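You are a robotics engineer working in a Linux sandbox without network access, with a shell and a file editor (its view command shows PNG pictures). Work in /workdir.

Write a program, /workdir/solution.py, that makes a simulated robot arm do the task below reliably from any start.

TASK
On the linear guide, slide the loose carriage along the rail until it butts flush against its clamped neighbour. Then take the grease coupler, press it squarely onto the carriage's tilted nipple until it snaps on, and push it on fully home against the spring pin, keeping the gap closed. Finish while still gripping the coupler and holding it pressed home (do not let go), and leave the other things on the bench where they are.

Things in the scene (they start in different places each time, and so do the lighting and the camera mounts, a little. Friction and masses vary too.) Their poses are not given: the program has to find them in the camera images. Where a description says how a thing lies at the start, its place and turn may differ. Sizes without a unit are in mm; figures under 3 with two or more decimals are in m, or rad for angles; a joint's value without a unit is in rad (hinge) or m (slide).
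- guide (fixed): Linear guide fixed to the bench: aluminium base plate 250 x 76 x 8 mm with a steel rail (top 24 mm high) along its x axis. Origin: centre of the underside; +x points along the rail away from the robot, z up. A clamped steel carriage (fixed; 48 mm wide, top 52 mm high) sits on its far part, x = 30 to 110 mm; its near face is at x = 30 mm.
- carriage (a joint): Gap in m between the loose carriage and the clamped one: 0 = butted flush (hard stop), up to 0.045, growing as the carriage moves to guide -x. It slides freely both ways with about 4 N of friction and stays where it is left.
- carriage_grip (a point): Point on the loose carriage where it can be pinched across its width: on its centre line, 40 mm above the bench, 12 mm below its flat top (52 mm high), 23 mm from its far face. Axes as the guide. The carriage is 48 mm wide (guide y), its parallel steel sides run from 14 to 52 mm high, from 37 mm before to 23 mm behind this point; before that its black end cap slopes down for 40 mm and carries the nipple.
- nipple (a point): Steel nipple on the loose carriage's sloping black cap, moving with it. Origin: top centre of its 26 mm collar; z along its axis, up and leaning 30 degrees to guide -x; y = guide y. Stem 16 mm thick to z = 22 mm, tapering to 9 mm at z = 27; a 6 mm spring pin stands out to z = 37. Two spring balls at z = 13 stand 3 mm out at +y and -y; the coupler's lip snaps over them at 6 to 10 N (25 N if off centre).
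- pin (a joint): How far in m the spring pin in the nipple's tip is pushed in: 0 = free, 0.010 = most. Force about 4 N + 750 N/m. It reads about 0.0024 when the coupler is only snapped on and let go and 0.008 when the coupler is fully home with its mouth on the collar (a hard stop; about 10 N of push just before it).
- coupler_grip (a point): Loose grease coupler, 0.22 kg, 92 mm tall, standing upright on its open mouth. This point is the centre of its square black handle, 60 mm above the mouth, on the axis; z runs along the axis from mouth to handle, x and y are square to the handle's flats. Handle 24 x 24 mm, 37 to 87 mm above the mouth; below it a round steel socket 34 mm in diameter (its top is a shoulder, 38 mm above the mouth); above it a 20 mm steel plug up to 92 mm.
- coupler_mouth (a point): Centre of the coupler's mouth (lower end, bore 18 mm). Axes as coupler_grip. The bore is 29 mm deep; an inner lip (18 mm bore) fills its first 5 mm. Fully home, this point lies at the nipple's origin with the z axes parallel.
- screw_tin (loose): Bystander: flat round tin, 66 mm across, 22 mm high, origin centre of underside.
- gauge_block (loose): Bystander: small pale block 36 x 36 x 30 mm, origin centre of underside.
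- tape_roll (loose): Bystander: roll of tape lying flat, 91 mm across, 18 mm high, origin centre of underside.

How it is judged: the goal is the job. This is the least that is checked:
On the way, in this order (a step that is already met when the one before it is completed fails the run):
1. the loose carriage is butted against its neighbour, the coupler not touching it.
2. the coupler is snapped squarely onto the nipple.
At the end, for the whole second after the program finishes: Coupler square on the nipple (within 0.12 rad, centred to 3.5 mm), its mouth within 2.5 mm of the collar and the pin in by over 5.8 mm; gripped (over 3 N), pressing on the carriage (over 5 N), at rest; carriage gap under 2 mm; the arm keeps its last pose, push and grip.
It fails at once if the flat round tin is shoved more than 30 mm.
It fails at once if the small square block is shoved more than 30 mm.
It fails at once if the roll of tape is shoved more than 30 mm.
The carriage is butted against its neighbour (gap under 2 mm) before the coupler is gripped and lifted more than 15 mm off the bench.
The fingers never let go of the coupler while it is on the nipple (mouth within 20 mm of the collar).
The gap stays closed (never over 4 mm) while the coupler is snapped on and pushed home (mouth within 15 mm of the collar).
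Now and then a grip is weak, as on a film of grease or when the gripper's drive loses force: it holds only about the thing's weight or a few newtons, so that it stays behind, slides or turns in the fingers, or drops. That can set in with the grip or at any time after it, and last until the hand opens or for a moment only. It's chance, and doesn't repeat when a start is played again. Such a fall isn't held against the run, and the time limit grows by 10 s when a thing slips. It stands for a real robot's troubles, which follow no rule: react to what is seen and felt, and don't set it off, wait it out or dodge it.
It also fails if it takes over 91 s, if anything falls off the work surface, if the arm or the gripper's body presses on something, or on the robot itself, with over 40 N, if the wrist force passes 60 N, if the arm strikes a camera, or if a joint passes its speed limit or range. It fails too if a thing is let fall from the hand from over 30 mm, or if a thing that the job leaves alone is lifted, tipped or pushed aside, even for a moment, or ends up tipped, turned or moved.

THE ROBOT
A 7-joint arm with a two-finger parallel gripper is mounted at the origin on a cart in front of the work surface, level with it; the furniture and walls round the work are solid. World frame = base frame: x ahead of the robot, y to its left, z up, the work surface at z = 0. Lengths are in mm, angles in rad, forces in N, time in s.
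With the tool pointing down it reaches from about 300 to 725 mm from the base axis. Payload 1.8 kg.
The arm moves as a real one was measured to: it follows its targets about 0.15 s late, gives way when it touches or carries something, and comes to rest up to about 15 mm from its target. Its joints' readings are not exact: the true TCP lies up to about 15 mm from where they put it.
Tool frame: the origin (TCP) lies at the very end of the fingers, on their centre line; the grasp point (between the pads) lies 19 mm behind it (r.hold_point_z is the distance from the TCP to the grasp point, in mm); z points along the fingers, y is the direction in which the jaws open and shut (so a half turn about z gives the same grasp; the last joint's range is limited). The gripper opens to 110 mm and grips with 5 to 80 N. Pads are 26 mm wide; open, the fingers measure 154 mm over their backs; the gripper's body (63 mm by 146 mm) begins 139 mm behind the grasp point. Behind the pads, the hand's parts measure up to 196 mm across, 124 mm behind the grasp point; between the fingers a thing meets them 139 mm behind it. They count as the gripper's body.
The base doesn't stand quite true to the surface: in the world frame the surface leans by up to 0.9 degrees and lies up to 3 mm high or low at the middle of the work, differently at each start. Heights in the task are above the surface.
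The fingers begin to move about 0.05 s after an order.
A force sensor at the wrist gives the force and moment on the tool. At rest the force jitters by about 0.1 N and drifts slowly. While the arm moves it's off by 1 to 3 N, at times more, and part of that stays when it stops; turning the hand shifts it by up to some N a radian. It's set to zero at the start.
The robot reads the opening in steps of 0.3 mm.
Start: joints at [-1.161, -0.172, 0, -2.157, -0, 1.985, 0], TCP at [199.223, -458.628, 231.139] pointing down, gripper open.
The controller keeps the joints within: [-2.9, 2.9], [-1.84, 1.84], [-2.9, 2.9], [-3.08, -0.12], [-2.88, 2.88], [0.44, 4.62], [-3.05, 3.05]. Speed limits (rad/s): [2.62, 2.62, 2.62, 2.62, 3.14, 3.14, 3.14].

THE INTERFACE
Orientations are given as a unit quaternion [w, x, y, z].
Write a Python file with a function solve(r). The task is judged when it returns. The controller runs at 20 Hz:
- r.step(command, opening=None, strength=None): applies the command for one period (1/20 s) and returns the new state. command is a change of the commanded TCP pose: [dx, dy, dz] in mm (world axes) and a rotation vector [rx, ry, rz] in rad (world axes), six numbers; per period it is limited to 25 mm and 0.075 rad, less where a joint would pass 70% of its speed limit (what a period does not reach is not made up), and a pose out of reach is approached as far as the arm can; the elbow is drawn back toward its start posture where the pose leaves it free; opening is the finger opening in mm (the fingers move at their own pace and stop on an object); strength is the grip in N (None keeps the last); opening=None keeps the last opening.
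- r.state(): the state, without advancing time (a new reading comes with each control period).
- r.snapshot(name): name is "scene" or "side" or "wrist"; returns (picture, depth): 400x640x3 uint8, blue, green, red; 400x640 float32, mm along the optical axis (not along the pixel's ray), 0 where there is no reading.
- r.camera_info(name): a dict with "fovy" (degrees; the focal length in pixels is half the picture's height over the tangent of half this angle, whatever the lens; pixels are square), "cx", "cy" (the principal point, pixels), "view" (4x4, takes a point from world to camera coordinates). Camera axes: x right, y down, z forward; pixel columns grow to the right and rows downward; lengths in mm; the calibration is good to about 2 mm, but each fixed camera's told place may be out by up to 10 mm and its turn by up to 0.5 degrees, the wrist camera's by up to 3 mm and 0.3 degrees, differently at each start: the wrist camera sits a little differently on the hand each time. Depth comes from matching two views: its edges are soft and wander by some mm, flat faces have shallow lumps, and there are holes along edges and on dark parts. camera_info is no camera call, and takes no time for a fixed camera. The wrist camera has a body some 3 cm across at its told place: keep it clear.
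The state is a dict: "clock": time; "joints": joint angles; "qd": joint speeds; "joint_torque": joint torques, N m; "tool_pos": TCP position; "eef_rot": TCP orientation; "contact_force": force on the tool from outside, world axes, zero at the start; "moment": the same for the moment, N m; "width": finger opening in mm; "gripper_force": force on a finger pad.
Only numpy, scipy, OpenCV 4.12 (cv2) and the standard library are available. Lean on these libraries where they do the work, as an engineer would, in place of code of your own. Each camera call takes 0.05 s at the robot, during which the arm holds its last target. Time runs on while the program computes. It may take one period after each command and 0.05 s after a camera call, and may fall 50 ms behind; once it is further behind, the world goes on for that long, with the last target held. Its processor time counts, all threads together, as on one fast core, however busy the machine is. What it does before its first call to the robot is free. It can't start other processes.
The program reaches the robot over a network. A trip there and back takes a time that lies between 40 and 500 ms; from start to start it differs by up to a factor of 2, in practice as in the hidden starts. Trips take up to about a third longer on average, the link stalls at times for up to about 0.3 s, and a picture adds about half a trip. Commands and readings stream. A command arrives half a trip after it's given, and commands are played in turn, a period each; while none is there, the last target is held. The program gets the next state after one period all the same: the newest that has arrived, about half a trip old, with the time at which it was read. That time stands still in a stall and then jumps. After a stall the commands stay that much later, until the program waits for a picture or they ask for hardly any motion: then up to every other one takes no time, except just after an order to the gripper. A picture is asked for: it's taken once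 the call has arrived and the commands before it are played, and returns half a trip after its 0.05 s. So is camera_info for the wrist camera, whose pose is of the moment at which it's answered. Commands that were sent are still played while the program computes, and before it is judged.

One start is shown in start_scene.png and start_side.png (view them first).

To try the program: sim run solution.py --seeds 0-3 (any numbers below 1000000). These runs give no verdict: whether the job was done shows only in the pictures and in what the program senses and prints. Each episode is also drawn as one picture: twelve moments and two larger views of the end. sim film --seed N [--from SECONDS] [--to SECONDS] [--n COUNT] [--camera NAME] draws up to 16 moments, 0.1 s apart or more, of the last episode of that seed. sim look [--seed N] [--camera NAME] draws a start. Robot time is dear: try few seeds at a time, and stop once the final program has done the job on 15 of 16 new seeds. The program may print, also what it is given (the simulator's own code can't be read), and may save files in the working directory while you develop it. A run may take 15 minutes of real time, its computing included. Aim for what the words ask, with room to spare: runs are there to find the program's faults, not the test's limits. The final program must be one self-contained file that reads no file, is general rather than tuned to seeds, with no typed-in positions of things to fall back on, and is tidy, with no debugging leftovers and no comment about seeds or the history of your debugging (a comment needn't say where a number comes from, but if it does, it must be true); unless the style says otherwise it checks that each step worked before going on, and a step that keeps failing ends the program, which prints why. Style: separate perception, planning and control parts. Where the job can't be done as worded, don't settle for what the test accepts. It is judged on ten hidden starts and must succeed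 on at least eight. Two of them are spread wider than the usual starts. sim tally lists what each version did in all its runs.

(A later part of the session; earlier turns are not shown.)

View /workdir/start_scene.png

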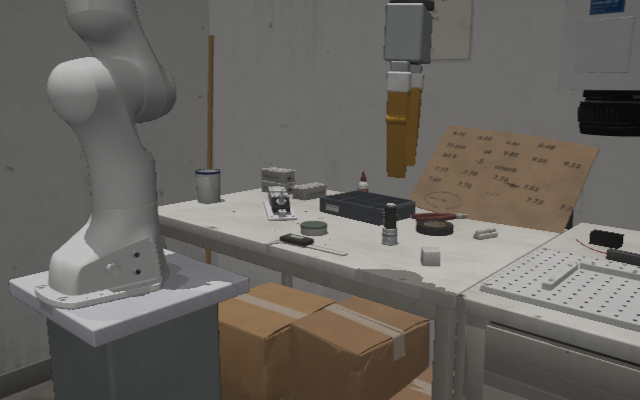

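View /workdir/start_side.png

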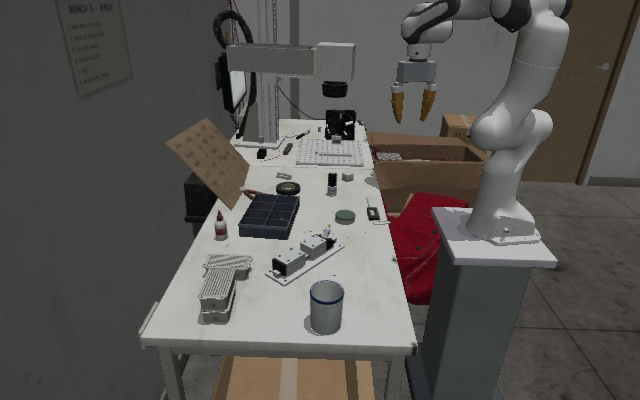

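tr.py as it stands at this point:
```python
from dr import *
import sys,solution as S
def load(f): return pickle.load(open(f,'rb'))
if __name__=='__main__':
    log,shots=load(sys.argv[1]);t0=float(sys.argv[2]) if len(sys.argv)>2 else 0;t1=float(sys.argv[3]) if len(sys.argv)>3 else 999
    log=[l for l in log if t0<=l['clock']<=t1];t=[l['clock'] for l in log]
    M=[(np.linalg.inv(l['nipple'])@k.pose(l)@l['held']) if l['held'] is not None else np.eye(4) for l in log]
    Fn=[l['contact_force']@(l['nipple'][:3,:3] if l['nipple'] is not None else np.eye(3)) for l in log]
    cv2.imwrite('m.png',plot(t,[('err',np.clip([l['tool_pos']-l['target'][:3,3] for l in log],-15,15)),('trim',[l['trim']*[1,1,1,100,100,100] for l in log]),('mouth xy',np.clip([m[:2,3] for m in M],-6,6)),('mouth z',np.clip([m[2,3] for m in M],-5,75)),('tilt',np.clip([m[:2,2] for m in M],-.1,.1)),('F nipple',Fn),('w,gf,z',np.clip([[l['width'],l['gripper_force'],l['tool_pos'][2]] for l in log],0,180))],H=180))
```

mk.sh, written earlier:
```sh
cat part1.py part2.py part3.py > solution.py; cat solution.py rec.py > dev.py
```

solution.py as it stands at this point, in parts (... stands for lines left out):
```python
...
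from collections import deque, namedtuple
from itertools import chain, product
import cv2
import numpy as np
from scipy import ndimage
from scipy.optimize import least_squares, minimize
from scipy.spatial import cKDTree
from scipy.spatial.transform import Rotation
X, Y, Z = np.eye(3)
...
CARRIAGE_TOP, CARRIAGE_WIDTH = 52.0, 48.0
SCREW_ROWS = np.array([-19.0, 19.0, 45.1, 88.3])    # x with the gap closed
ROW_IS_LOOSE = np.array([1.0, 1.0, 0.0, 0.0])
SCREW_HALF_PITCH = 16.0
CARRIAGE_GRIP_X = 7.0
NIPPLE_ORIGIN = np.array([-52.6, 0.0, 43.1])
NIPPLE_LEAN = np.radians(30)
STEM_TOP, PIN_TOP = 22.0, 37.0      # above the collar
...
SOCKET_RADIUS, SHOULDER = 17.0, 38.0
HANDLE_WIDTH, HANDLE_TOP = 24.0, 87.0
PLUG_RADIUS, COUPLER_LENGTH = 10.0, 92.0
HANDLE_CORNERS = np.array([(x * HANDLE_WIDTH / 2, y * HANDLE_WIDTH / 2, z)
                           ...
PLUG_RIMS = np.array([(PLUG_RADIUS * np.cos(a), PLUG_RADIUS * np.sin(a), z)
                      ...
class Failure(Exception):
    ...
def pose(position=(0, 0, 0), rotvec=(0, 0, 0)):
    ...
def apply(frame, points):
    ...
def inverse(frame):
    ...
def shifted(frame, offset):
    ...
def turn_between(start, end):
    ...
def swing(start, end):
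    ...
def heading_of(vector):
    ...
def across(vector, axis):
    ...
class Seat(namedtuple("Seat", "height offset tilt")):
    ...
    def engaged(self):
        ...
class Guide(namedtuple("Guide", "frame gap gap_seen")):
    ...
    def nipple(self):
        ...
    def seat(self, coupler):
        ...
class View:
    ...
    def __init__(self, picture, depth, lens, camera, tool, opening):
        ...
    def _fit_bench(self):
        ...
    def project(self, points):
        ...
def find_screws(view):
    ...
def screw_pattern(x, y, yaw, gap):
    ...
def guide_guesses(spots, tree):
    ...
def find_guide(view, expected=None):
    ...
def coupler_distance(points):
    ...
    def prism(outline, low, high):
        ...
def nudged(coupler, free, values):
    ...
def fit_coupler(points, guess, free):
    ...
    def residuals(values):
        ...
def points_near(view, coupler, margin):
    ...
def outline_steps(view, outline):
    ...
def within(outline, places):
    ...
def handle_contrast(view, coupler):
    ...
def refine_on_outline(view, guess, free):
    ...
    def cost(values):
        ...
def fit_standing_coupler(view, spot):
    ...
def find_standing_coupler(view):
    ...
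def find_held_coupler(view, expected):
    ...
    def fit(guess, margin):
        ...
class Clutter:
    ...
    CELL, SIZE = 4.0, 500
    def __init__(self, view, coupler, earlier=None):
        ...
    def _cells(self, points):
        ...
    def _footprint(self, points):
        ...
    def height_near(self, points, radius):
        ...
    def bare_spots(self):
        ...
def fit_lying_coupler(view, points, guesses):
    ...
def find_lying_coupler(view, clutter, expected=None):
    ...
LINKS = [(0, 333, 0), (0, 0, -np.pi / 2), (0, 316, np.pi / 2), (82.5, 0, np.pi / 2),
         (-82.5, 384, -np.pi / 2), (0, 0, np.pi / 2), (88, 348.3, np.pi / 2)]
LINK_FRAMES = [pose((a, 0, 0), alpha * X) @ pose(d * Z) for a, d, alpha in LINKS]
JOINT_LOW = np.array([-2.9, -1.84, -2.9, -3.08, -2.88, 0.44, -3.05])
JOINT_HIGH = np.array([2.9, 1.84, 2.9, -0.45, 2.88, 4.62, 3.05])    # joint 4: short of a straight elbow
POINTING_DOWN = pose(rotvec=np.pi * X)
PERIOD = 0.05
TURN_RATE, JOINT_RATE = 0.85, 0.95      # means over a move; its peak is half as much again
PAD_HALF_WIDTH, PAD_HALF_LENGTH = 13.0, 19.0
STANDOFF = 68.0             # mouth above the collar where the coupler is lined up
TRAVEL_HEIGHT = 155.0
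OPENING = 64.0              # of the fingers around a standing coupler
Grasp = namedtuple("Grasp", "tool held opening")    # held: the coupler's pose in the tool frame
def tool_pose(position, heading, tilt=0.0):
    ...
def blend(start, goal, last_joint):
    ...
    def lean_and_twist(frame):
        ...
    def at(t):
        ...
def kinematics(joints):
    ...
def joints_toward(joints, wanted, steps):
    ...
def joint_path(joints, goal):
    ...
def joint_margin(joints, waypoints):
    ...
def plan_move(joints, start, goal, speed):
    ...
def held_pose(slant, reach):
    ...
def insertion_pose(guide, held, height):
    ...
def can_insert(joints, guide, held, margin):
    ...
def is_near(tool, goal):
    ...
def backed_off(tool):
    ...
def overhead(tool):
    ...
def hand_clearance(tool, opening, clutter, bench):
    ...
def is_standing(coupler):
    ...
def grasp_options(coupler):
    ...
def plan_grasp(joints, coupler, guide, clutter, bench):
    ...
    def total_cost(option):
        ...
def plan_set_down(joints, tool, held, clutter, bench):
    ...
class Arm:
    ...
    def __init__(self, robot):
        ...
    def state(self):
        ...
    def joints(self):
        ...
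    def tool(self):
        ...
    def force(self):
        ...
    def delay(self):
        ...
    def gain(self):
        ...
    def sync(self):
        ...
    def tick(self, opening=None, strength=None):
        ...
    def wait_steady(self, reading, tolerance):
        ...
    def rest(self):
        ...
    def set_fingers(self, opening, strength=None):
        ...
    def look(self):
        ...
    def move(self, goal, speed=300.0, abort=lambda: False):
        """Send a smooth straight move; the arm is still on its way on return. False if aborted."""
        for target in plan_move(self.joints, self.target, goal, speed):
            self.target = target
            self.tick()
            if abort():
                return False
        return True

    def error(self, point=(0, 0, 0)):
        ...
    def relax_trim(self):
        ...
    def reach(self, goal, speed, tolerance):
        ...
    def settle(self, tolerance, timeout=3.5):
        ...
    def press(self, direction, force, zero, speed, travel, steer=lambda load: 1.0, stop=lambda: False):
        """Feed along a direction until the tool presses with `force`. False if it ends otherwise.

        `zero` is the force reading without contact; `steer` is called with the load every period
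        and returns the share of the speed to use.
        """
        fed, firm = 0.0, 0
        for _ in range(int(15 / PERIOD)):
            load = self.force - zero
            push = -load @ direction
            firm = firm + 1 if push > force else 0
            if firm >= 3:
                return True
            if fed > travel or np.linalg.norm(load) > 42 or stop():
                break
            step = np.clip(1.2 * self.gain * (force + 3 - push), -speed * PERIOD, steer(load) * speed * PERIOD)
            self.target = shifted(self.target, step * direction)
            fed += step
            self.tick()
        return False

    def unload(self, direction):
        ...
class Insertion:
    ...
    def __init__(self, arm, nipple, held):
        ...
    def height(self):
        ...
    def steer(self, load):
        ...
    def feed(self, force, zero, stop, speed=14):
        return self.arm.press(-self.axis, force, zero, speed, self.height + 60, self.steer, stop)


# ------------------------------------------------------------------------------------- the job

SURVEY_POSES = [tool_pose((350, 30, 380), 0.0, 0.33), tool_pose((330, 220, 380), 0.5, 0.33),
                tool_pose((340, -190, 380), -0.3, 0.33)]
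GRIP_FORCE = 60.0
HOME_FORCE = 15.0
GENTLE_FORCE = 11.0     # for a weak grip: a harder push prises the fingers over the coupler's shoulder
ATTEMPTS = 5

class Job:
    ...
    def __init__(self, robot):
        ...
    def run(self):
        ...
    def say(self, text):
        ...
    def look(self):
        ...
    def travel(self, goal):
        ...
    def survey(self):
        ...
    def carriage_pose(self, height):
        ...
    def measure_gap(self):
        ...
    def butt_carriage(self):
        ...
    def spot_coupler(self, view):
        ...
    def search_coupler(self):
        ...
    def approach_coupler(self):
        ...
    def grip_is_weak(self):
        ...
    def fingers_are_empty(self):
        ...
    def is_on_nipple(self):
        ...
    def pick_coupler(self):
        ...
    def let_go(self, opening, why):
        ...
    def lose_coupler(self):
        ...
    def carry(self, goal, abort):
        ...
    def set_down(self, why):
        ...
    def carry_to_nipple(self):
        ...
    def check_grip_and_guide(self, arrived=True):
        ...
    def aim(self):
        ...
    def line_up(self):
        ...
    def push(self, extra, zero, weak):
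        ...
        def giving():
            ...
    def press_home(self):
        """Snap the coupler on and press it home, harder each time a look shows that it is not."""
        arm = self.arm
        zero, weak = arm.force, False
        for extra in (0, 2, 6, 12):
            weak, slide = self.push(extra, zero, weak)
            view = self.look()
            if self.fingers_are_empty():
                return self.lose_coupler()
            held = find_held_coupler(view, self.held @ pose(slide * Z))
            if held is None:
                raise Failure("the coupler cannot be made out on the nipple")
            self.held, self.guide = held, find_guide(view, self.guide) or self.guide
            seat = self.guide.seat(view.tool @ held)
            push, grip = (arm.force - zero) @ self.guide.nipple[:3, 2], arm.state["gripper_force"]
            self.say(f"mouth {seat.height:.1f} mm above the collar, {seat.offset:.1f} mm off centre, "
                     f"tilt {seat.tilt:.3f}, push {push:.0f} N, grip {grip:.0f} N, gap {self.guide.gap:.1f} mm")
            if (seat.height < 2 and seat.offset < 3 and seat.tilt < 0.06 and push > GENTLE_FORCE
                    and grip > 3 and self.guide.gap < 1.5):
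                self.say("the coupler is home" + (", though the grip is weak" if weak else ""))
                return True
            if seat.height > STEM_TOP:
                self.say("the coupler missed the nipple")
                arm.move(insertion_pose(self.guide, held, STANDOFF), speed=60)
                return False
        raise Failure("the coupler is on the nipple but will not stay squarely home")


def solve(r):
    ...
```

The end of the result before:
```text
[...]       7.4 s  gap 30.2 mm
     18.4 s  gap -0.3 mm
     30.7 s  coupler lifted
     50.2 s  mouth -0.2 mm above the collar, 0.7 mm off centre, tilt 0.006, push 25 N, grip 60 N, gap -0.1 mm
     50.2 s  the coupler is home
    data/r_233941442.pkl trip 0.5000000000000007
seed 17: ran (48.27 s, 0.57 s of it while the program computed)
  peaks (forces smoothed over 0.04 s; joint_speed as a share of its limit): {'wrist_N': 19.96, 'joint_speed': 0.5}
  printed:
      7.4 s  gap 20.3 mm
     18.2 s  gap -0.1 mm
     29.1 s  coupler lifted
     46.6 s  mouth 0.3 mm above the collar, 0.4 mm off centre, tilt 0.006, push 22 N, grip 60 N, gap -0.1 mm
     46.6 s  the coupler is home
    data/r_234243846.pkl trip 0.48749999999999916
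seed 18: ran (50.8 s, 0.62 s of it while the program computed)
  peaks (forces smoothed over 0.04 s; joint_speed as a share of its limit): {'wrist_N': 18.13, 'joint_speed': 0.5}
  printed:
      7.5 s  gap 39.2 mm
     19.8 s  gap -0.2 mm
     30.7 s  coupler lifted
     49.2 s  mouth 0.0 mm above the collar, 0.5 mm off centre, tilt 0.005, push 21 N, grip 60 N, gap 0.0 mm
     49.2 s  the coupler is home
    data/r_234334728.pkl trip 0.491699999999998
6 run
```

```bash
cd /workdir; python3 - <<'E'
s=open('part3.py').read()
s=s.replace("""        zero, weak = arm.force, False
        for extra in (0, 2, 6, 12):
""","""        zero, weak, extra = arm.force, False, 0
        for _ in range(ATTEMPTS):
""")
s=s.replace("""                return False
        raise Failure("the coupler is on the nipple but""","""                return False
            if seat.height >= 2:
                extra = min(extra + 4, 14)
        raise Failure("the coupler is on the nipple but""")
s=s.replace("tool_pose((340, -190, 380), -0.3, 0.33)]","tool_pose((340, -190, 380), -0.3, 0.33), tool_pose((450, 60, 380), 0.1, 0.33)]")
open('part3.py','w').write(s)
E
sh mk.sh; python3 - <<'E'
from tr import *
import time
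log,shots=load('data/r_234334728.pkl');v=mk(S,shots[0]);cl=S.Clutter(v,S.find_standing_coupler(v));cl.heights[:]=0
q=shots[2][2]['joints'];rng=np.random.default_rng(0);bad=0;tm=0;sl=[]
for i in range(400):
    r=rng.uniform(450,760);az=rng.uniform(0.05,0.75);g=S.Guide(S.pose((r*np.cos(az),r*np.sin(az),0),(az+rng.uniform(-.5,.7))*S.Z),0,True)
    C=S.pose((rng.uniform(380,680),rng.uniform(-400,120),0),rng.uniform(0,6.28)*S.Z)
    if np.linalg.norm(C[:2,3])>740: continue
    m=S.joint_margin(q,[g.frame@S.tool_pose((7,0,z),0) for z in (120,34)])
    try:
        t=time.time();G=S.plan_grasp(q,C,g,cl,np.eye(4));tm=max(tm,time.time()-t);ok=S.can_insert(q,g,G.held,.03);sl.append(round(np.degrees(np.arccos(-G.held[2,2]))))
    except S.Failure: ok=None
    if not ok or m<.05: bad+=1;print(ok,round(m,2),round(r),g.frame[:2,3],C[:2,3])
print(bad,tm,np.unique(sl,return_counts=True))
E
sed -n '/^# -* planning/,$p' solution.py; awk 'length>120' solution.py
```

```text
0 0.030792236328125 (array([15, 25]), array([ 18, 374]))
# ------------------------------------------------------------------------------------ planning

# The arm's links as modified Denavit-Hartenberg rows (a, d, alpha); the last d reaches to the TCP.
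LINKS = [(0, 333, 0), (0, 0, -np.pi / 2), (0, 316, np.pi / 2), (82.5, 0, np.pi / 2),
         (-82.5, 384, -np.pi / 2), (0, 0, np.pi / 2), (88, 348.3, np.pi / 2)]
LINK_FRAMES = [pose((a, 0, 0), alpha * X) @ pose(d * Z) for a, d, alpha in LINKS]
JOINT_LOW = np.array([-2.9, -1.84, -2.9, -3.08, -2.88, 0.44, -3.05])
JOINT_HIGH = np.array([2.9, 1.84, 2.9, -0.45, 2.88, 4.62, 3.05])    # joint 4: short of a straight elbow
POINTING_DOWN = pose(rotvec=np.pi * X)
PERIOD = 0.05
TURN_RATE, JOINT_RATE = 0.85, 0.95      # means over a move; its peak is half as much again

PAD_HALF_WIDTH, PAD_HALF_LENGTH = 13.0, 19.0
STANDOFF = 68.0             # mouth above the collar where the coupler is lined up
TRAVEL_HEIGHT = 155.0
OPENING = 64.0              # of the fingers around a standing coupler

Grasp = namedtuple("Grasp", "tool held opening")    # held: the coupler's pose in the tool frame


def tool_pose(position, heading, tilt=0.0):
    """Fingers down with the camera toward `heading`; a positive tilt swings the fingertips that way."""
    return pose(position, heading * Z) @ pose(rotvec=-tilt * Y) @ POINTING_DOWN


def blend(start, goal, last_joint):
    """A straight path, as a function of 0..1, and its turn. The hand twists the way joint 7 has room for."""
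    def lean_and_twist(frame):
        lean = swing(-Z, frame[:3, 2])
        return lean, heading_of(Rotation.from_rotvec(-lean).apply(frame[:3, 0]))

    (lean0, twist0), (lean1, twist1) = lean_and_twist(start), lean_and_twist(goal)
    room = last_joint + heading_of(goal[:3, 3]) - heading_of(start[:3, 3])
    twist = (twist1 - twist0 - room + np.pi) % (2 * np.pi) - np.pi + room

    def at(t):
        return (pose(start[:3, 3] + t * (goal[:3, 3] - start[:3, 3]), lean0 + t * (lean1 - lean0))
                @ pose(rotvec=(twist0 + t * twist) * Z) @ POINTING_DOWN)

    return at, np.hypot(twist, np.linalg.norm(lean1 - lean0))


def kinematics(joints):
    """The tool's pose and the Jacobian (m and rad)."""
    frame, frames = np.eye(4), []
    for link, angle in zip(LINK_FRAMES, joints):
        cos, sin = np.cos(angle), np.sin(angle)
        frame = frame @ link @ [[cos, -sin, 0, 0], [sin, cos, 0, 0], [0, 0, 1, 0], [0, 0, 0, 1]]
        frames.append(frame)
    axes, origins = np.array(frames)[:, :3, 2], np.array(frames)[:, :3, 3]
    return frame, np.vstack([np.cross(axes, frame[:3, 3] - origins).T / 1000, axes.T])


def joints_toward(joints, wanted, steps):
    """Inverse kinematics from nearby joints, with the elbow drawn back as the controller draws it."""
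    for _ in range(steps):
        tool, jacobian = kinematics(joints)
        error = np.r_[(wanted[:3, 3] - tool[:3, 3]) / 1000, turn_between(tool, wanted)]
        elbow = -0.1 * joints[2] * np.eye(7)[2]
        joints = joints + elbow + jacobian.T @ np.linalg.solve(
            jacobian @ jacobian.T + 1e-4 * np.eye(6), error - jacobian @ elbow)
    return joints


def joint_path(joints, goal):
    """The joints at even steps along the straight path to a tool pose, both ends included."""
    start = kinematics(joints)[0]
    path, turn = blend(start, goal, joints[6])
    count = int(max(np.linalg.norm(goal[:3, 3] - start[:3, 3]) / 40, turn / 0.2)) + 1
    result = [joints]
    for t in np.arange(1, count + 1) / count:
        result.append(joints_toward(result[-1], path(t), 2))
    return np.array(result)


def joint_margin(joints, waypoints):
    """The least room any joint has left at the waypoints; negative if they cannot be followed."""
    margin = np.inf
    for goal in waypoints:
        joints = joint_path(joints, goal)[-1]
        if np.linalg.norm((kinematics(joints)[0] - goal)[:3, 3]) > 5:
            return -1.0
        margin = min(margin, (joints - JOINT_LOW).min(), (JOINT_HIGH - joints).min())
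    return margin


def plan_move(joints, start, goal, speed):
    """Tool poses, one a period, that ease along the straight path within the tool's and joints' speeds."""
    joints = joints_toward(joints, start, 3)
    path, turn = blend(start, goal, joints[6])
    steps = np.abs(np.diff(joint_path(joints, goal), axis=0))
    length = np.linalg.norm(goal[:3, 3] - start[:3, 3])
    duration = max(length / speed, turn / TURN_RATE, min(len(steps) * steps.max() / JOINT_RATE, 5),
                   np.sqrt(length / 180), 0.2)
    count = int(duration / PERIOD) + 1
    return (path(t * t * (3 - 2 * t)) for t in np.arange(1, count + 1) / count)


def held_pose(slant, reach):
    """The coupler in the tool frame, its mouth slanted toward the camera.

    Its axis crosses the fingers `reach` behind their ends. Their corners lie just short of its
    shoulder, so that they bear on it if the handle slides under the push.
    """
    height = SHOULDER + 4 + reach * np.cos(slant) + PAD_HALF_WIDTH * np.sin(slant)
    return pose(-reach * Z, slant * Y) @ POINTING_DOWN @ pose(-height * Z)


def insertion_pose(guide, held, height):
    """The tool's pose that puts the coupler's mouth on the nipple's axis, `height` above the collar."""
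    return guide.nipple @ pose(height * Z) @ inverse(held)


def can_insert(joints, guide, held, margin):
    """Whether this grip leaves the carriage in view and the joints room, also as the target leads the push."""
    waypoints = [insertion_pose(guide, held, height) for height in (STANDOFF, -30)]
    return -held[2, 2] > np.cos(np.radians(75)) and joint_margin(joints, waypoints) > margin


def is_near(tool, goal):
    """Whether the hand can go straight from one pose to the other."""
    return np.linalg.norm((goal - tool)[:2, 3]) < 35 and np.linalg.norm(turn_between(tool, goal)) < 0.4


def backed_off(tool):
    return tool @ pose(-65 * Z)


def overhead(tool):
    """The pose raised, if need be, to where the hand passes over the things on the bench."""
    return shifted(tool, max(TRAVEL_HEIGHT - tool[2, 3], 0) * Z)


def hand_clearance(tool, opening, clutter, bench):
    """The least height of the open hand and its camera over the clutter, as they come in to a pose."""
    fingers = [(x, side * (opening / 2 + thickness * (6 + 0.25 * back)), -back)
               for side in (-1, 1) for x in (-PAD_HALF_WIDTH, 0, PAD_HALF_WIDTH)
               for thickness in (0, 0.5, 1) for back in range(0, 140, 10)]
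    body = [(x, y, z) for x in (-35, 0, 35) for y in np.linspace(-98, 98, 9) for z in (-140, -180, -220)]
    camera = [(100, y, z) for y in (-15, 10, 35) for z in (-200, -240)]
    points = apply(tool, fingers + body + camera)
    return (apply(inverse(bench), points)[:, 2] - clutter.height_near(points, 4)).min()


def is_standing(coupler):
    return coupler[2, 2] > 0.9


def grasp_options(coupler):
    """Grasps across the handle's flats, each with a cost.

    The coupler is held at a slant. That keeps the hand nearly upright at the nipple, where a hand
    in line with the nipple would fold the elbow to its stop, and it shows the socket to the camera.
    """
    for quarter in range(4):
        turned = coupler @ pose(rotvec=quarter * np.pi / 2 * Z)
        if is_standing(coupler):
            for slant in np.radians([25, 15, 35, 5]):
                held = held_pose(slant, PAD_HALF_LENGTH)
                yield 2 * abs(slant - 0.44), Grasp(turned @ inverse(held), held, OPENING)
        elif turned[2, 0] > 0.65:
            level = turned @ pose(rotvec=np.arctan2(turned[2, 1], turned[2, 0]) * Z)
            # depth: of the fingers' corners below the axis; along: how far toward the plug they move
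            for slant, depth, along, opening in product(np.radians([55, 67, 80, 95, 110]), (8, 3), (0, 20), (46, 36)):
                reach = (depth - PAD_HALF_WIDTH * abs(np.cos(slant))) / np.sin(slant)
                held = held_pose(slant, reach) @ pose(-along * Z)
                yield 2 * slant - depth / 4 + along / 20 - opening / 15, Grasp(level @ inverse(held), held, opening)


def plan_grasp(joints, coupler, guide, clutter, bench):
    """The best grasp that the arm can reach and the hand has room for."""
    def total_cost(option):
        cost, grasp = option
        ends = kinematics(joints)[0], insertion_pose(guide, grasp.held, 0)
        return cost + 0.2 * sum(np.linalg.norm(turn_between(grasp.tool, end)) for end in ends)

    fallback, fallback_room = None, 0.0
    for _, grasp in sorted(grasp_options(coupler), key=total_cost):
        if hand_clearance(grasp.tool, grasp.opening, clutter, bench) < 2:
            continue
        approach = backed_off(grasp.tool)
        room = joint_margin(joints, [overhead(approach), approach, grasp.tool])
        if room > 0.15 and can_insert(joints, guide, grasp.held, 0.1):
            return grasp
        if min(room, 0.15) > fallback_room:
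            fallback, fallback_room = grasp, room
    if fallback is None:
        raise Failure("no grasp of the coupler is within reach and clear of other things")
    return fallback


def plan_set_down(joints, tool, held, clutter, bench):
    """Where to put the held coupler on bare bench close by: its pose there.

    It is stood upright if the grip allows. If not, it is laid with its mouth turned from the far
    side, so that the next grip can be less slanted.
    """
    spots = clutter.bare_spots()
    spots = spots[np.argsort(np.linalg.norm(spots - (tool @ held)[:2, 3], axis=1))][:1200:60]
    standing = (pose((*spot, 0), (heading_of(tool[:3, 0]) + turn) * Z)
                for spot in spots for turn in (0, 0.8, -0.8, 1.6, -1.6))
    lying = (pose((*spot, 13), (heading_of(spot) + turn) * Z) @ pose(rotvec=-1.66 * Y) @ pose(-46 * Z)
             for spot in spots for turn in sorted((1.9, -1.9), key=lambda t: -t * np.cross(tool[:3, 3], tool[:3, 0])[2]))
    for coupler in chain(standing if -held[2, 2] > 0.3 else [], lying):
        goal = bench @ coupler @ inverse(held)
        if (hand_clearance(shifted(goal, 10 * Z), OPENING, clutter, bench) > 5
                and joint_margin(joints, [overhead(goal), goal, overhead(backed_off(goal))]) > 0.3):
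            return bench @ coupler
    raise Failure("there is no bare spot within reach to set the coupler down")


# ------------------------------------------------------------------------------------- control

class Arm:
    """Streams targets to the soft, late arm and trims them until the measured pose agrees."""

    def __init__(self, robot):
        self.robot = robot
        self.states = deque([robot.state()], maxlen=4)
        self.trips = []
        self.lens = self.sync()
        self.mount = inverse(self.tool) @ inverse(self.lens["view"])
        self.target, self.command = self.tool, self.tool
        self.trim = np.zeros(6)

    @property
    def state(self):
        return self.states[-1]

    @property
    def joints(self):
        return np.array(self.state["joints"])

    @property
    def tool(self):
        return pose(self.state["tool_pos"], Rotation.from_quat(np.roll(self.state["eef_rot"], -1)).as_rotvec())

    @property
    def force(self):
        return np.mean([state["contact_force"] for state in self.states], axis=0)

    @property
    def delay(self):
        """Periods from a command to the reading that shows it."""
        return (max(np.median(self.trips), 0.2) + 0.15) / PERIOD

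    @property
    def gain(self):
        """Share of an error that may be corrected in one period without ringing."""
        return 0.6 / self.delay

    def sync(self):
        """Wait until all commands sent have been played, by asking for the wrist camera's data."""
        before = self.state["clock"]
        info = self.robot.camera_info("wrist")
        self.states.append(self.robot.state())
        self.trips.append(self.state["clock"] - before)
        return info

    def tick(self, opening=None, strength=None):
        shift = self.target[:3, 3] + self.trim[:3] - self.command[:3, 3]
        turn = turn_between(self.command, pose(rotvec=self.trim[3:]) @ self.target)
        shift *= min(1, 24 / (np.linalg.norm(shift) + 1e-9))
        turn *= min(1, 0.07 / (np.linalg.norm(turn) + 1e-9))
        position = self.command[:3, 3] + shift
        self.command = pose(rotvec=turn) @ self.command
        self.command[:3, 3] = position
        self.states.append(self.robot.step(np.r_[shift, turn], opening, strength))

    def wait_steady(self, reading, tolerance):
        """Wait until the commands sent have been played and a reading has stopped changing."""
        self.sync()
        for count in range(1, 40):
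            self.tick()
            first = self.states[0]
            if (count >= 3 and self.state["clock"] - first["clock"] > 2 * PERIOD
                    and np.linalg.norm(self.state[reading] - first[reading]) < tolerance):
                return

    def rest(self):
        self.wait_steady("tool_pos", 0.6)

    def set_fingers(self, opening, strength=None):
        """Order an opening and wait for the fingers to stop. Returns the opening they came to."""
        self.tick(opening, strength)
        self.wait_steady("width", 0.4)
        return self.state["width"]

    def look(self):
        self.rest()
        picture, depth = self.robot.snapshot("wrist")
        self.states.append(self.robot.state())
        return View(picture, depth, self.lens, self.tool @ self.mount, self.tool, self.state["width"])

    def move(self, goal, speed=300.0, abort=lambda: False):
        """Send a smooth straight move; the arm is still on its way on return. False if aborted."""
        for target in plan_move(self.joints, self.target, goal, speed):
            self.target = target
            self.tick()
            if abort():
                return False
        return True

    def error(self, point=(0, 0, 0)):
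        """What is left to go, for a point of the tool and for the tool's turn."""
        tool = self.tool
        return np.r_[apply(self.target, point) - apply(tool, point), turn_between(tool, self.target)]

    def relax_trim(self):
        """Drop the part of the trim that joint friction explains: it does not hold for another direction."""
        limit = np.repeat([6, 0.025], 3)
        self.trim -= np.clip(self.trim, -limit, limit)

    def reach(self, goal, speed, tolerance):
        """Move from rest and settle. False if the hand meets something or stays off its target."""
        zero = self.force
        return (self.move(goal, speed, abort=lambda: np.linalg.norm(self.force - zero) > 9)
                and self.settle(tolerance) and np.linalg.norm(self.force - zero) < 9)

    def settle(self, tolerance, timeout=3.5):
        """Trim until the tool is within the tolerance of its target."""
        self.rest()
        zero = self.force
        for _ in range(int(timeout / PERIOD)):
            error = self.error()
            if np.linalg.norm(error[:3]) < tolerance and np.linalg.norm(error[3:]) < 0.03:
< truncated lines 328-379 >
...    if self.periods > arm.delay:        # until then the readings are from before the aiming move
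            arm.trim[3:] += 0.5 * arm.gain * error[3:]
            if height > PIN_TOP or (height > STEM_TOP and size < 2):
                arm.trim[:3] += arm.gain * offset
            elif size > 0.7:
                arm.trim[:3] += arm.gain * side * (1 - 0.7 / size)
        outside_funnel = height > 30 and np.linalg.norm(offset) > 2 + 0.08 * (height - 30)
        return 0.15 if outside_funnel else 1.0

    def feed(self, force, zero, stop, speed=14):
        return self.arm.press(-self.axis, force, zero, speed, self.height + 60, self.steer, stop)


# ------------------------------------------------------------------------------------- the job

SURVEY_POSES = [tool_pose((350, 30, 380), 0.0, 0.33), tool_pose((330, 220, 380), 0.5, 0.33),
                tool_pose((340, -190, 380), -0.3, 0.33), tool_pose((450, 60, 380), 0.1, 0.33)]
GRIP_FORCE = 60.0
HOME_FORCE = 15.0
GENTLE_FORCE = 11.0     # for a weak grip: a harder push prises the fingers over the coupler's shoulder
ATTEMPTS = 5


class Job:
    """The steps of the job. A step that returns False leaves things ready for another attempt."""

    def __init__(self, robot):
        self.arm = Arm(robot)
        self.bench = self.clutter = self.guide = None
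        self.coupler = None     # its pose on the bench, if known
        self.held = None        # its pose in the tool frame, while it is gripped

    def run(self):
        self.survey()
        for _ in range(ATTEMPTS):
            if self.held is None:
                if self.coupler is None:
                    self.search_coupler()
                if self.guide.gap > 1.5:
                    self.butt_carriage()
                if not self.pick_coupler():
                    continue
            if ((self.is_on_nipple() or self.carry_to_nipple())
                    and (self.is_on_nipple() or self.line_up()) and self.press_home()):
                return
        raise Failure(f"the coupler was not on the nipple after {ATTEMPTS} attempts")

    def say(self, text):
        print(f"{self.arm.state['clock']:5.1f} s  {text}")

    def look(self):
        view = self.arm.look()
        self.bench = view.bench
        return view

    def travel(self, goal):
        """Move the empty hand to a pose, passing over the things on the bench."""
        arm = self.arm
        if not is_near(arm.target, goal):
            arm.relax_trim()
            for end in (arm.target, goal):
                if end[2, 3] < TRAVEL_HEIGHT - 10:
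                    arm.move(overhead(end))
        arm.move(goal)

    def survey(self):
        for viewpoint in SURVEY_POSES:
            self.arm.move(viewpoint)
            view = self.look()
            self.guide = self.guide or find_guide(view)
            if self.coupler is None:
                self.coupler = find_standing_coupler(view)
                self.clutter = None if self.coupler is None else Clutter(view, self.coupler)
            if self.guide is not None and self.coupler is not None:
                return
        raise Failure(f"the {'guide' if self.guide is None else 'coupler'} was not found")

    # The carriage

    def carriage_pose(self, height):
        return self.guide.frame @ tool_pose((CARRIAGE_GRIP_X - self.guide.gap, 0, height), 0.0)

    def measure_gap(self):
        """Look at the guide from above the loose carriage."""
        for height in (120, 150, 180):
            self.travel(self.carriage_pose(height))
            guide = find_guide(self.look(), self.guide)
            if guide is not None and guide.gap_seen:
                self.guide = guide
                self.say(f"gap {guide.gap:.1f} mm")
                return guide.gap
        raise Failure("the guide's carriages cannot be made out")

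    def butt_carriage(self):
        arm = self.arm
        arm.tick(85)
        self.measure_gap()
        for _ in range(ATTEMPTS):
            rail = self.guide.frame[:3, 0]
            if arm.reach(self.carriage_pose(34), 110, 3.0):
                zero = arm.force
                if abs(arm.set_fingers(0, 40) - CARRIAGE_WIDTH) < 5:
                    arm.move(shifted(arm.target, (self.guide.gap + 3) * rail), speed=35)
                    arm.press(rail, 10, zero, speed=25, travel=30)
                    arm.unload(rail)
                arm.set_fingers(85)
                self.guide = self.guide._replace(gap=0.0)
            arm.move(shifted(arm.target, (120 - 34) * Z))
            if self.measure_gap() < 0.8:
                return
        raise Failure("the carriage will not butt against its neighbour")

    # Taking the coupler

    def spot_coupler(self, view):
        self.guide = find_guide(view, self.guide) or self.guide
        standing = find_standing_coupler(view)
        self.coupler = standing if standing is not None else find_lying_coupler(view, self.clutter, self.coupler)
        return self.coupler is not None

    def search_coupler(self):
        """Find the coupler again after it was lost."""
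        self.arm.tick(110)
        for viewpoint in SURVEY_POSES:
            self.travel(viewpoint)
            view = self.look()
            if self.spot_coupler(view):
                return
        raise Failure("the coupler was lost and cannot be found")

    def approach_coupler(self):
        """Bring the open hand in front of the coupler. Returns the grasp, planned from a look there."""
        arm = self.arm
        grasp = None
        for _ in range(ATTEMPTS):
            if self.coupler is None:
                self.search_coupler()
            grasp = grasp or plan_grasp(arm.joints, self.coupler, self.guide, self.clutter, self.bench)
            arm.tick(OPENING)
            self.travel(backed_off(grasp.tool))
            view, grasp = self.look(), None
            if self.spot_coupler(view):
                clutter = Clutter(view, self.coupler, self.clutter)
                grasp = plan_grasp(arm.joints, self.coupler, self.guide, clutter, self.bench)
                if is_near(arm.target, backed_off(grasp.tool)):
                    return grasp
        raise Failure("the coupler cannot be made out from close by")

    def grip_is_weak(self):
        return self.arm.state["gripper_force"] < GRIP_FORCE / 3

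    def fingers_are_empty(self):
        return self.arm.state["width"] < PLUG_RADIUS

    def is_on_nipple(self):
        return self.guide.seat(self.arm.tool @ self.held).engaged

    def pick_coupler(self):
        """Grip the coupler, lift it a little and see that it came along."""
        arm = self.arm
        grasp = self.approach_coupler()
        arm.tick(grasp.opening)
        arm.move(backed_off(grasp.tool))
        if not arm.reach(grasp.tool, 100 if is_standing(self.coupler) else 45, 2.0):
            arm.move(backed_off(grasp.tool))
            self.say("the hand does not reach the grasp")
            return False
        on_nipple = self.guide.seat(self.coupler).engaged
        if not is_standing(self.coupler) and not on_nipple:     # feel for the bench, to take as deep a grip as can be
            arm.press(-Z, 1.5, arm.force, speed=20, travel=10)
        width = arm.set_fingers(0, GRIP_FORCE)
        if not HANDLE_WIDTH - 5 < width < HANDLE_WIDTH + 2 or self.grip_is_weak():
            return self.let_go(grasp.opening, f"bad grip (opening {width:.1f} mm, {arm.state['gripper_force']:.0f} N)")
        if on_nipple:
            self.held = grasp.held
            return self.check_grip_and_guide()
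        gripped, target = arm.tool, arm.target
        expected = inverse(gripped) @ grasp.tool @ grasp.held
        arm.move(shifted(target, 22 * Z))
        view = self.look()
        self.held = find_held_coupler(view, grasp.held)
        if self.held is None:
            return self.let_go(grasp.opening, "the coupler stayed behind")
        sag = (view.tool @ (expected - self.held))[2, 3]
        if sag > 5 or self.grip_is_weak():
            arm.move(shifted(arm.target, min(sag - (view.tool - gripped)[2, 3], 0) * Z))
            return self.let_go(grasp.opening, f"weak grip (slid {sag:.0f} mm, {arm.state['gripper_force']:.0f} N)")
        self.say("coupler lifted")
        return True

    def let_go(self, opening, why):
        """Open the hand around the coupler, which is on the bench, and back away."""
        self.say(why)
        self.arm.rest()
        self.arm.set_fingers(opening)
        self.arm.move(backed_off(self.arm.target))
        self.held = None
        return False

    def lose_coupler(self):
        self.say("the coupler fell from the fingers")
        self.arm.move(shifted(self.arm.target, 20 * Z))
        self.coupler = self.held = None
        return False

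    # Carrying it

    def carry(self, goal, abort):
        """Carry the coupler to a tool pose, over the things on the bench. False if aborted."""
        arm = self.arm
        mouths = [(frame @ self.held)[:3, 3] for frame in (arm.target, goal)]
        way = np.linspace(*mouths, 40)
        height = (apply(self.bench, way * [1, 1, 0])[:, 2] + self.clutter.height_near(way, 40)).max() + 30
        pin = apply(self.guide.nipple, PIN_TOP * Z)
        if np.linalg.norm((way - pin)[:, :2], axis=1).min() < 60:
            height = max(height, pin[2] + 30)
        stops = [shifted(frame, (height - mouth[2]) * Z) for frame, mouth in zip((arm.target, goal), mouths)
                 if mouth[2] < height - 5]
        if np.linalg.norm((mouths[1] - mouths[0])[:2]) < 15:
            stops = []
        arm.relax_trim()
        return all(arm.move(stop, speed=220, abort=abort) for stop in [*stops, goal])

    def set_down(self, why):
        """Put the coupler on the bench and let go, so that it can be gripped afresh."""
        self.say(why)
        arm = self.arm
        self.coupler = plan_set_down(arm.joints, arm.target, self.held, self.clutter, self.bench)
        if not self.carry(shifted(self.coupler, 20 * Z) @ inverse(self.held), self.fingers_are_empty):
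            return self.lose_coupler()
        self.held = find_held_coupler(self.look(), self.held)
        if self.held is None:
            return self.lose_coupler()
        zero = arm.force
        arm.move(shifted(self.coupler, 2 * Z) @ inverse(self.held), speed=25)
        arm.press(-Z, 4, zero, speed=20, travel=30)
        arm.unload(-Z)
        return self.let_go(OPENING, "coupler set down")

    def carry_to_nipple(self):
        if not can_insert(self.arm.joints, self.guide, self.held, 0.03):
            return self.set_down("this grip does not reach the nipple")
        arrived = self.carry(insertion_pose(self.guide, self.held, STANDOFF), self.grip_is_weak)
        if self.fingers_are_empty():
            return self.lose_coupler()
        return self.check_grip_and_guide(arrived)

    def check_grip_and_guide(self, arrived=True):
        """Measure the held coupler and the nipple in one picture, so that the camera's errors cancel."""
        view = self.look()
        before, self.held = self.held, find_held_coupler(view, self.held)
        if self.held is None:
            return self.lose_coupler()
        guide = find_guide(view, self.guide)
        self.guide = guide or self.guide
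        if self.is_on_nipple():
            return True
        slip = np.linalg.norm((self.held - before)[:3, 3])
        if slip > 4 or self.grip_is_weak():
            return self.set_down(f"weak grip (slid {slip:.0f} mm, {self.arm.state['gripper_force']:.0f} N)")
        if not arrived:
            return False
        if guide is None:
            return self.set_down("the guide cannot be made out past the coupler")
        if guide.gap > 1.5:
            return self.set_down(f"the gap has opened to {guide.gap:.1f} mm")
        return True

    # Pressing it on

    def aim(self):
        """Put the target on the nipple's axis, as far down it as it is now."""
        height = apply(inverse(self.guide.nipple) @ self.arm.target, self.held[:3, 3])[2]
        self.arm.move(insertion_pose(self.guide, self.held, height))
        return Insertion(self.arm, self.guide.nipple, self.held)

    def line_up(self):
        """Come down the nipple's axis to just above the pin, and measure again there."""
        zero = self.arm.force
        insertion = self.aim()
        insertion.feed(6, zero, stop=lambda: insertion.height < PIN_TOP + 17 or self.fingers_are_empty())
        return self.check_grip_and_guide()

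    def push(self, extra, zero, weak):
        """Feed the coupler on, gently once the grip gives. Returns whether it did, and how far it slid."""
        insertion = self.aim()

        def giving():
            return self.grip_is_weak() or insertion.height < -3

        if not weak:
            insertion.feed(HOME_FORCE + extra, zero, stop=giving, speed=11)
            weak = giving()
        if weak:
            insertion.feed(GENTLE_FORCE + extra, zero, speed=9,
                           stop=lambda: insertion.height < -12 or self.fingers_are_empty())
        return weak, max(-insertion.height, 0)

    def press_home(self):
        """Snap the coupler on and press it home, harder each time a look shows that it is not."""
        arm = self.arm
        zero, weak, extra = arm.force, False, 0
        for _ in range(ATTEMPTS):
            weak, slide = self.push(extra, zero, weak)
            view = self.look()
            if self.fingers_are_empty():
                return self.lose_coupler()
            held = find_held_coupler(view, self.held @ pose(slide * Z))
            if held is None:
                raise Failure("the coupler cannot be made out on the nipple")
            self.held, self.guide = held, find_guide(view, self.guide) or self.guide
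            seat = self.guide.seat(view.tool @ held)
            push, grip = (arm.force - zero) @ self.guide.nipple[:3, 2], arm.state["gripper_force"]
            self.say(f"mouth {seat.height:.1f} mm above the collar, {seat.offset:.1f} mm off centre, "
                     f"tilt {seat.tilt:.3f}, push {push:.0f} N, grip {grip:.0f} N, gap {self.guide.gap:.1f} mm")
            if (seat.height < 2 and seat.offset < 3 and seat.tilt < 0.06 and push > GENTLE_FORCE
                    and grip > 3 and self.guide.gap < 1.5):
                self.say("the coupler is home" + (", though the grip is weak" if weak else ""))
                return True
            if seat.height > STEM_TOP:
                self.say("the coupler missed the nipple")
                arm.move(insertion_pose(self.guide, held, STANDOFF), speed=60)
                return False
            if seat.height >= 2:
                extra = min(extra + 4, 14)
        raise Failure("the coupler is on the nipple but will not stay squarely home")


def solve(r):
    try:
        Job(r).run()
    except Failure as failure:
        print(f"stopped: {failure}")
             for spot in spots for turn in sorted((1.9, -1.9), key=lambda t: -t * np.cross(tool[:3, 3], tool[:3, 0])[2]))
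```

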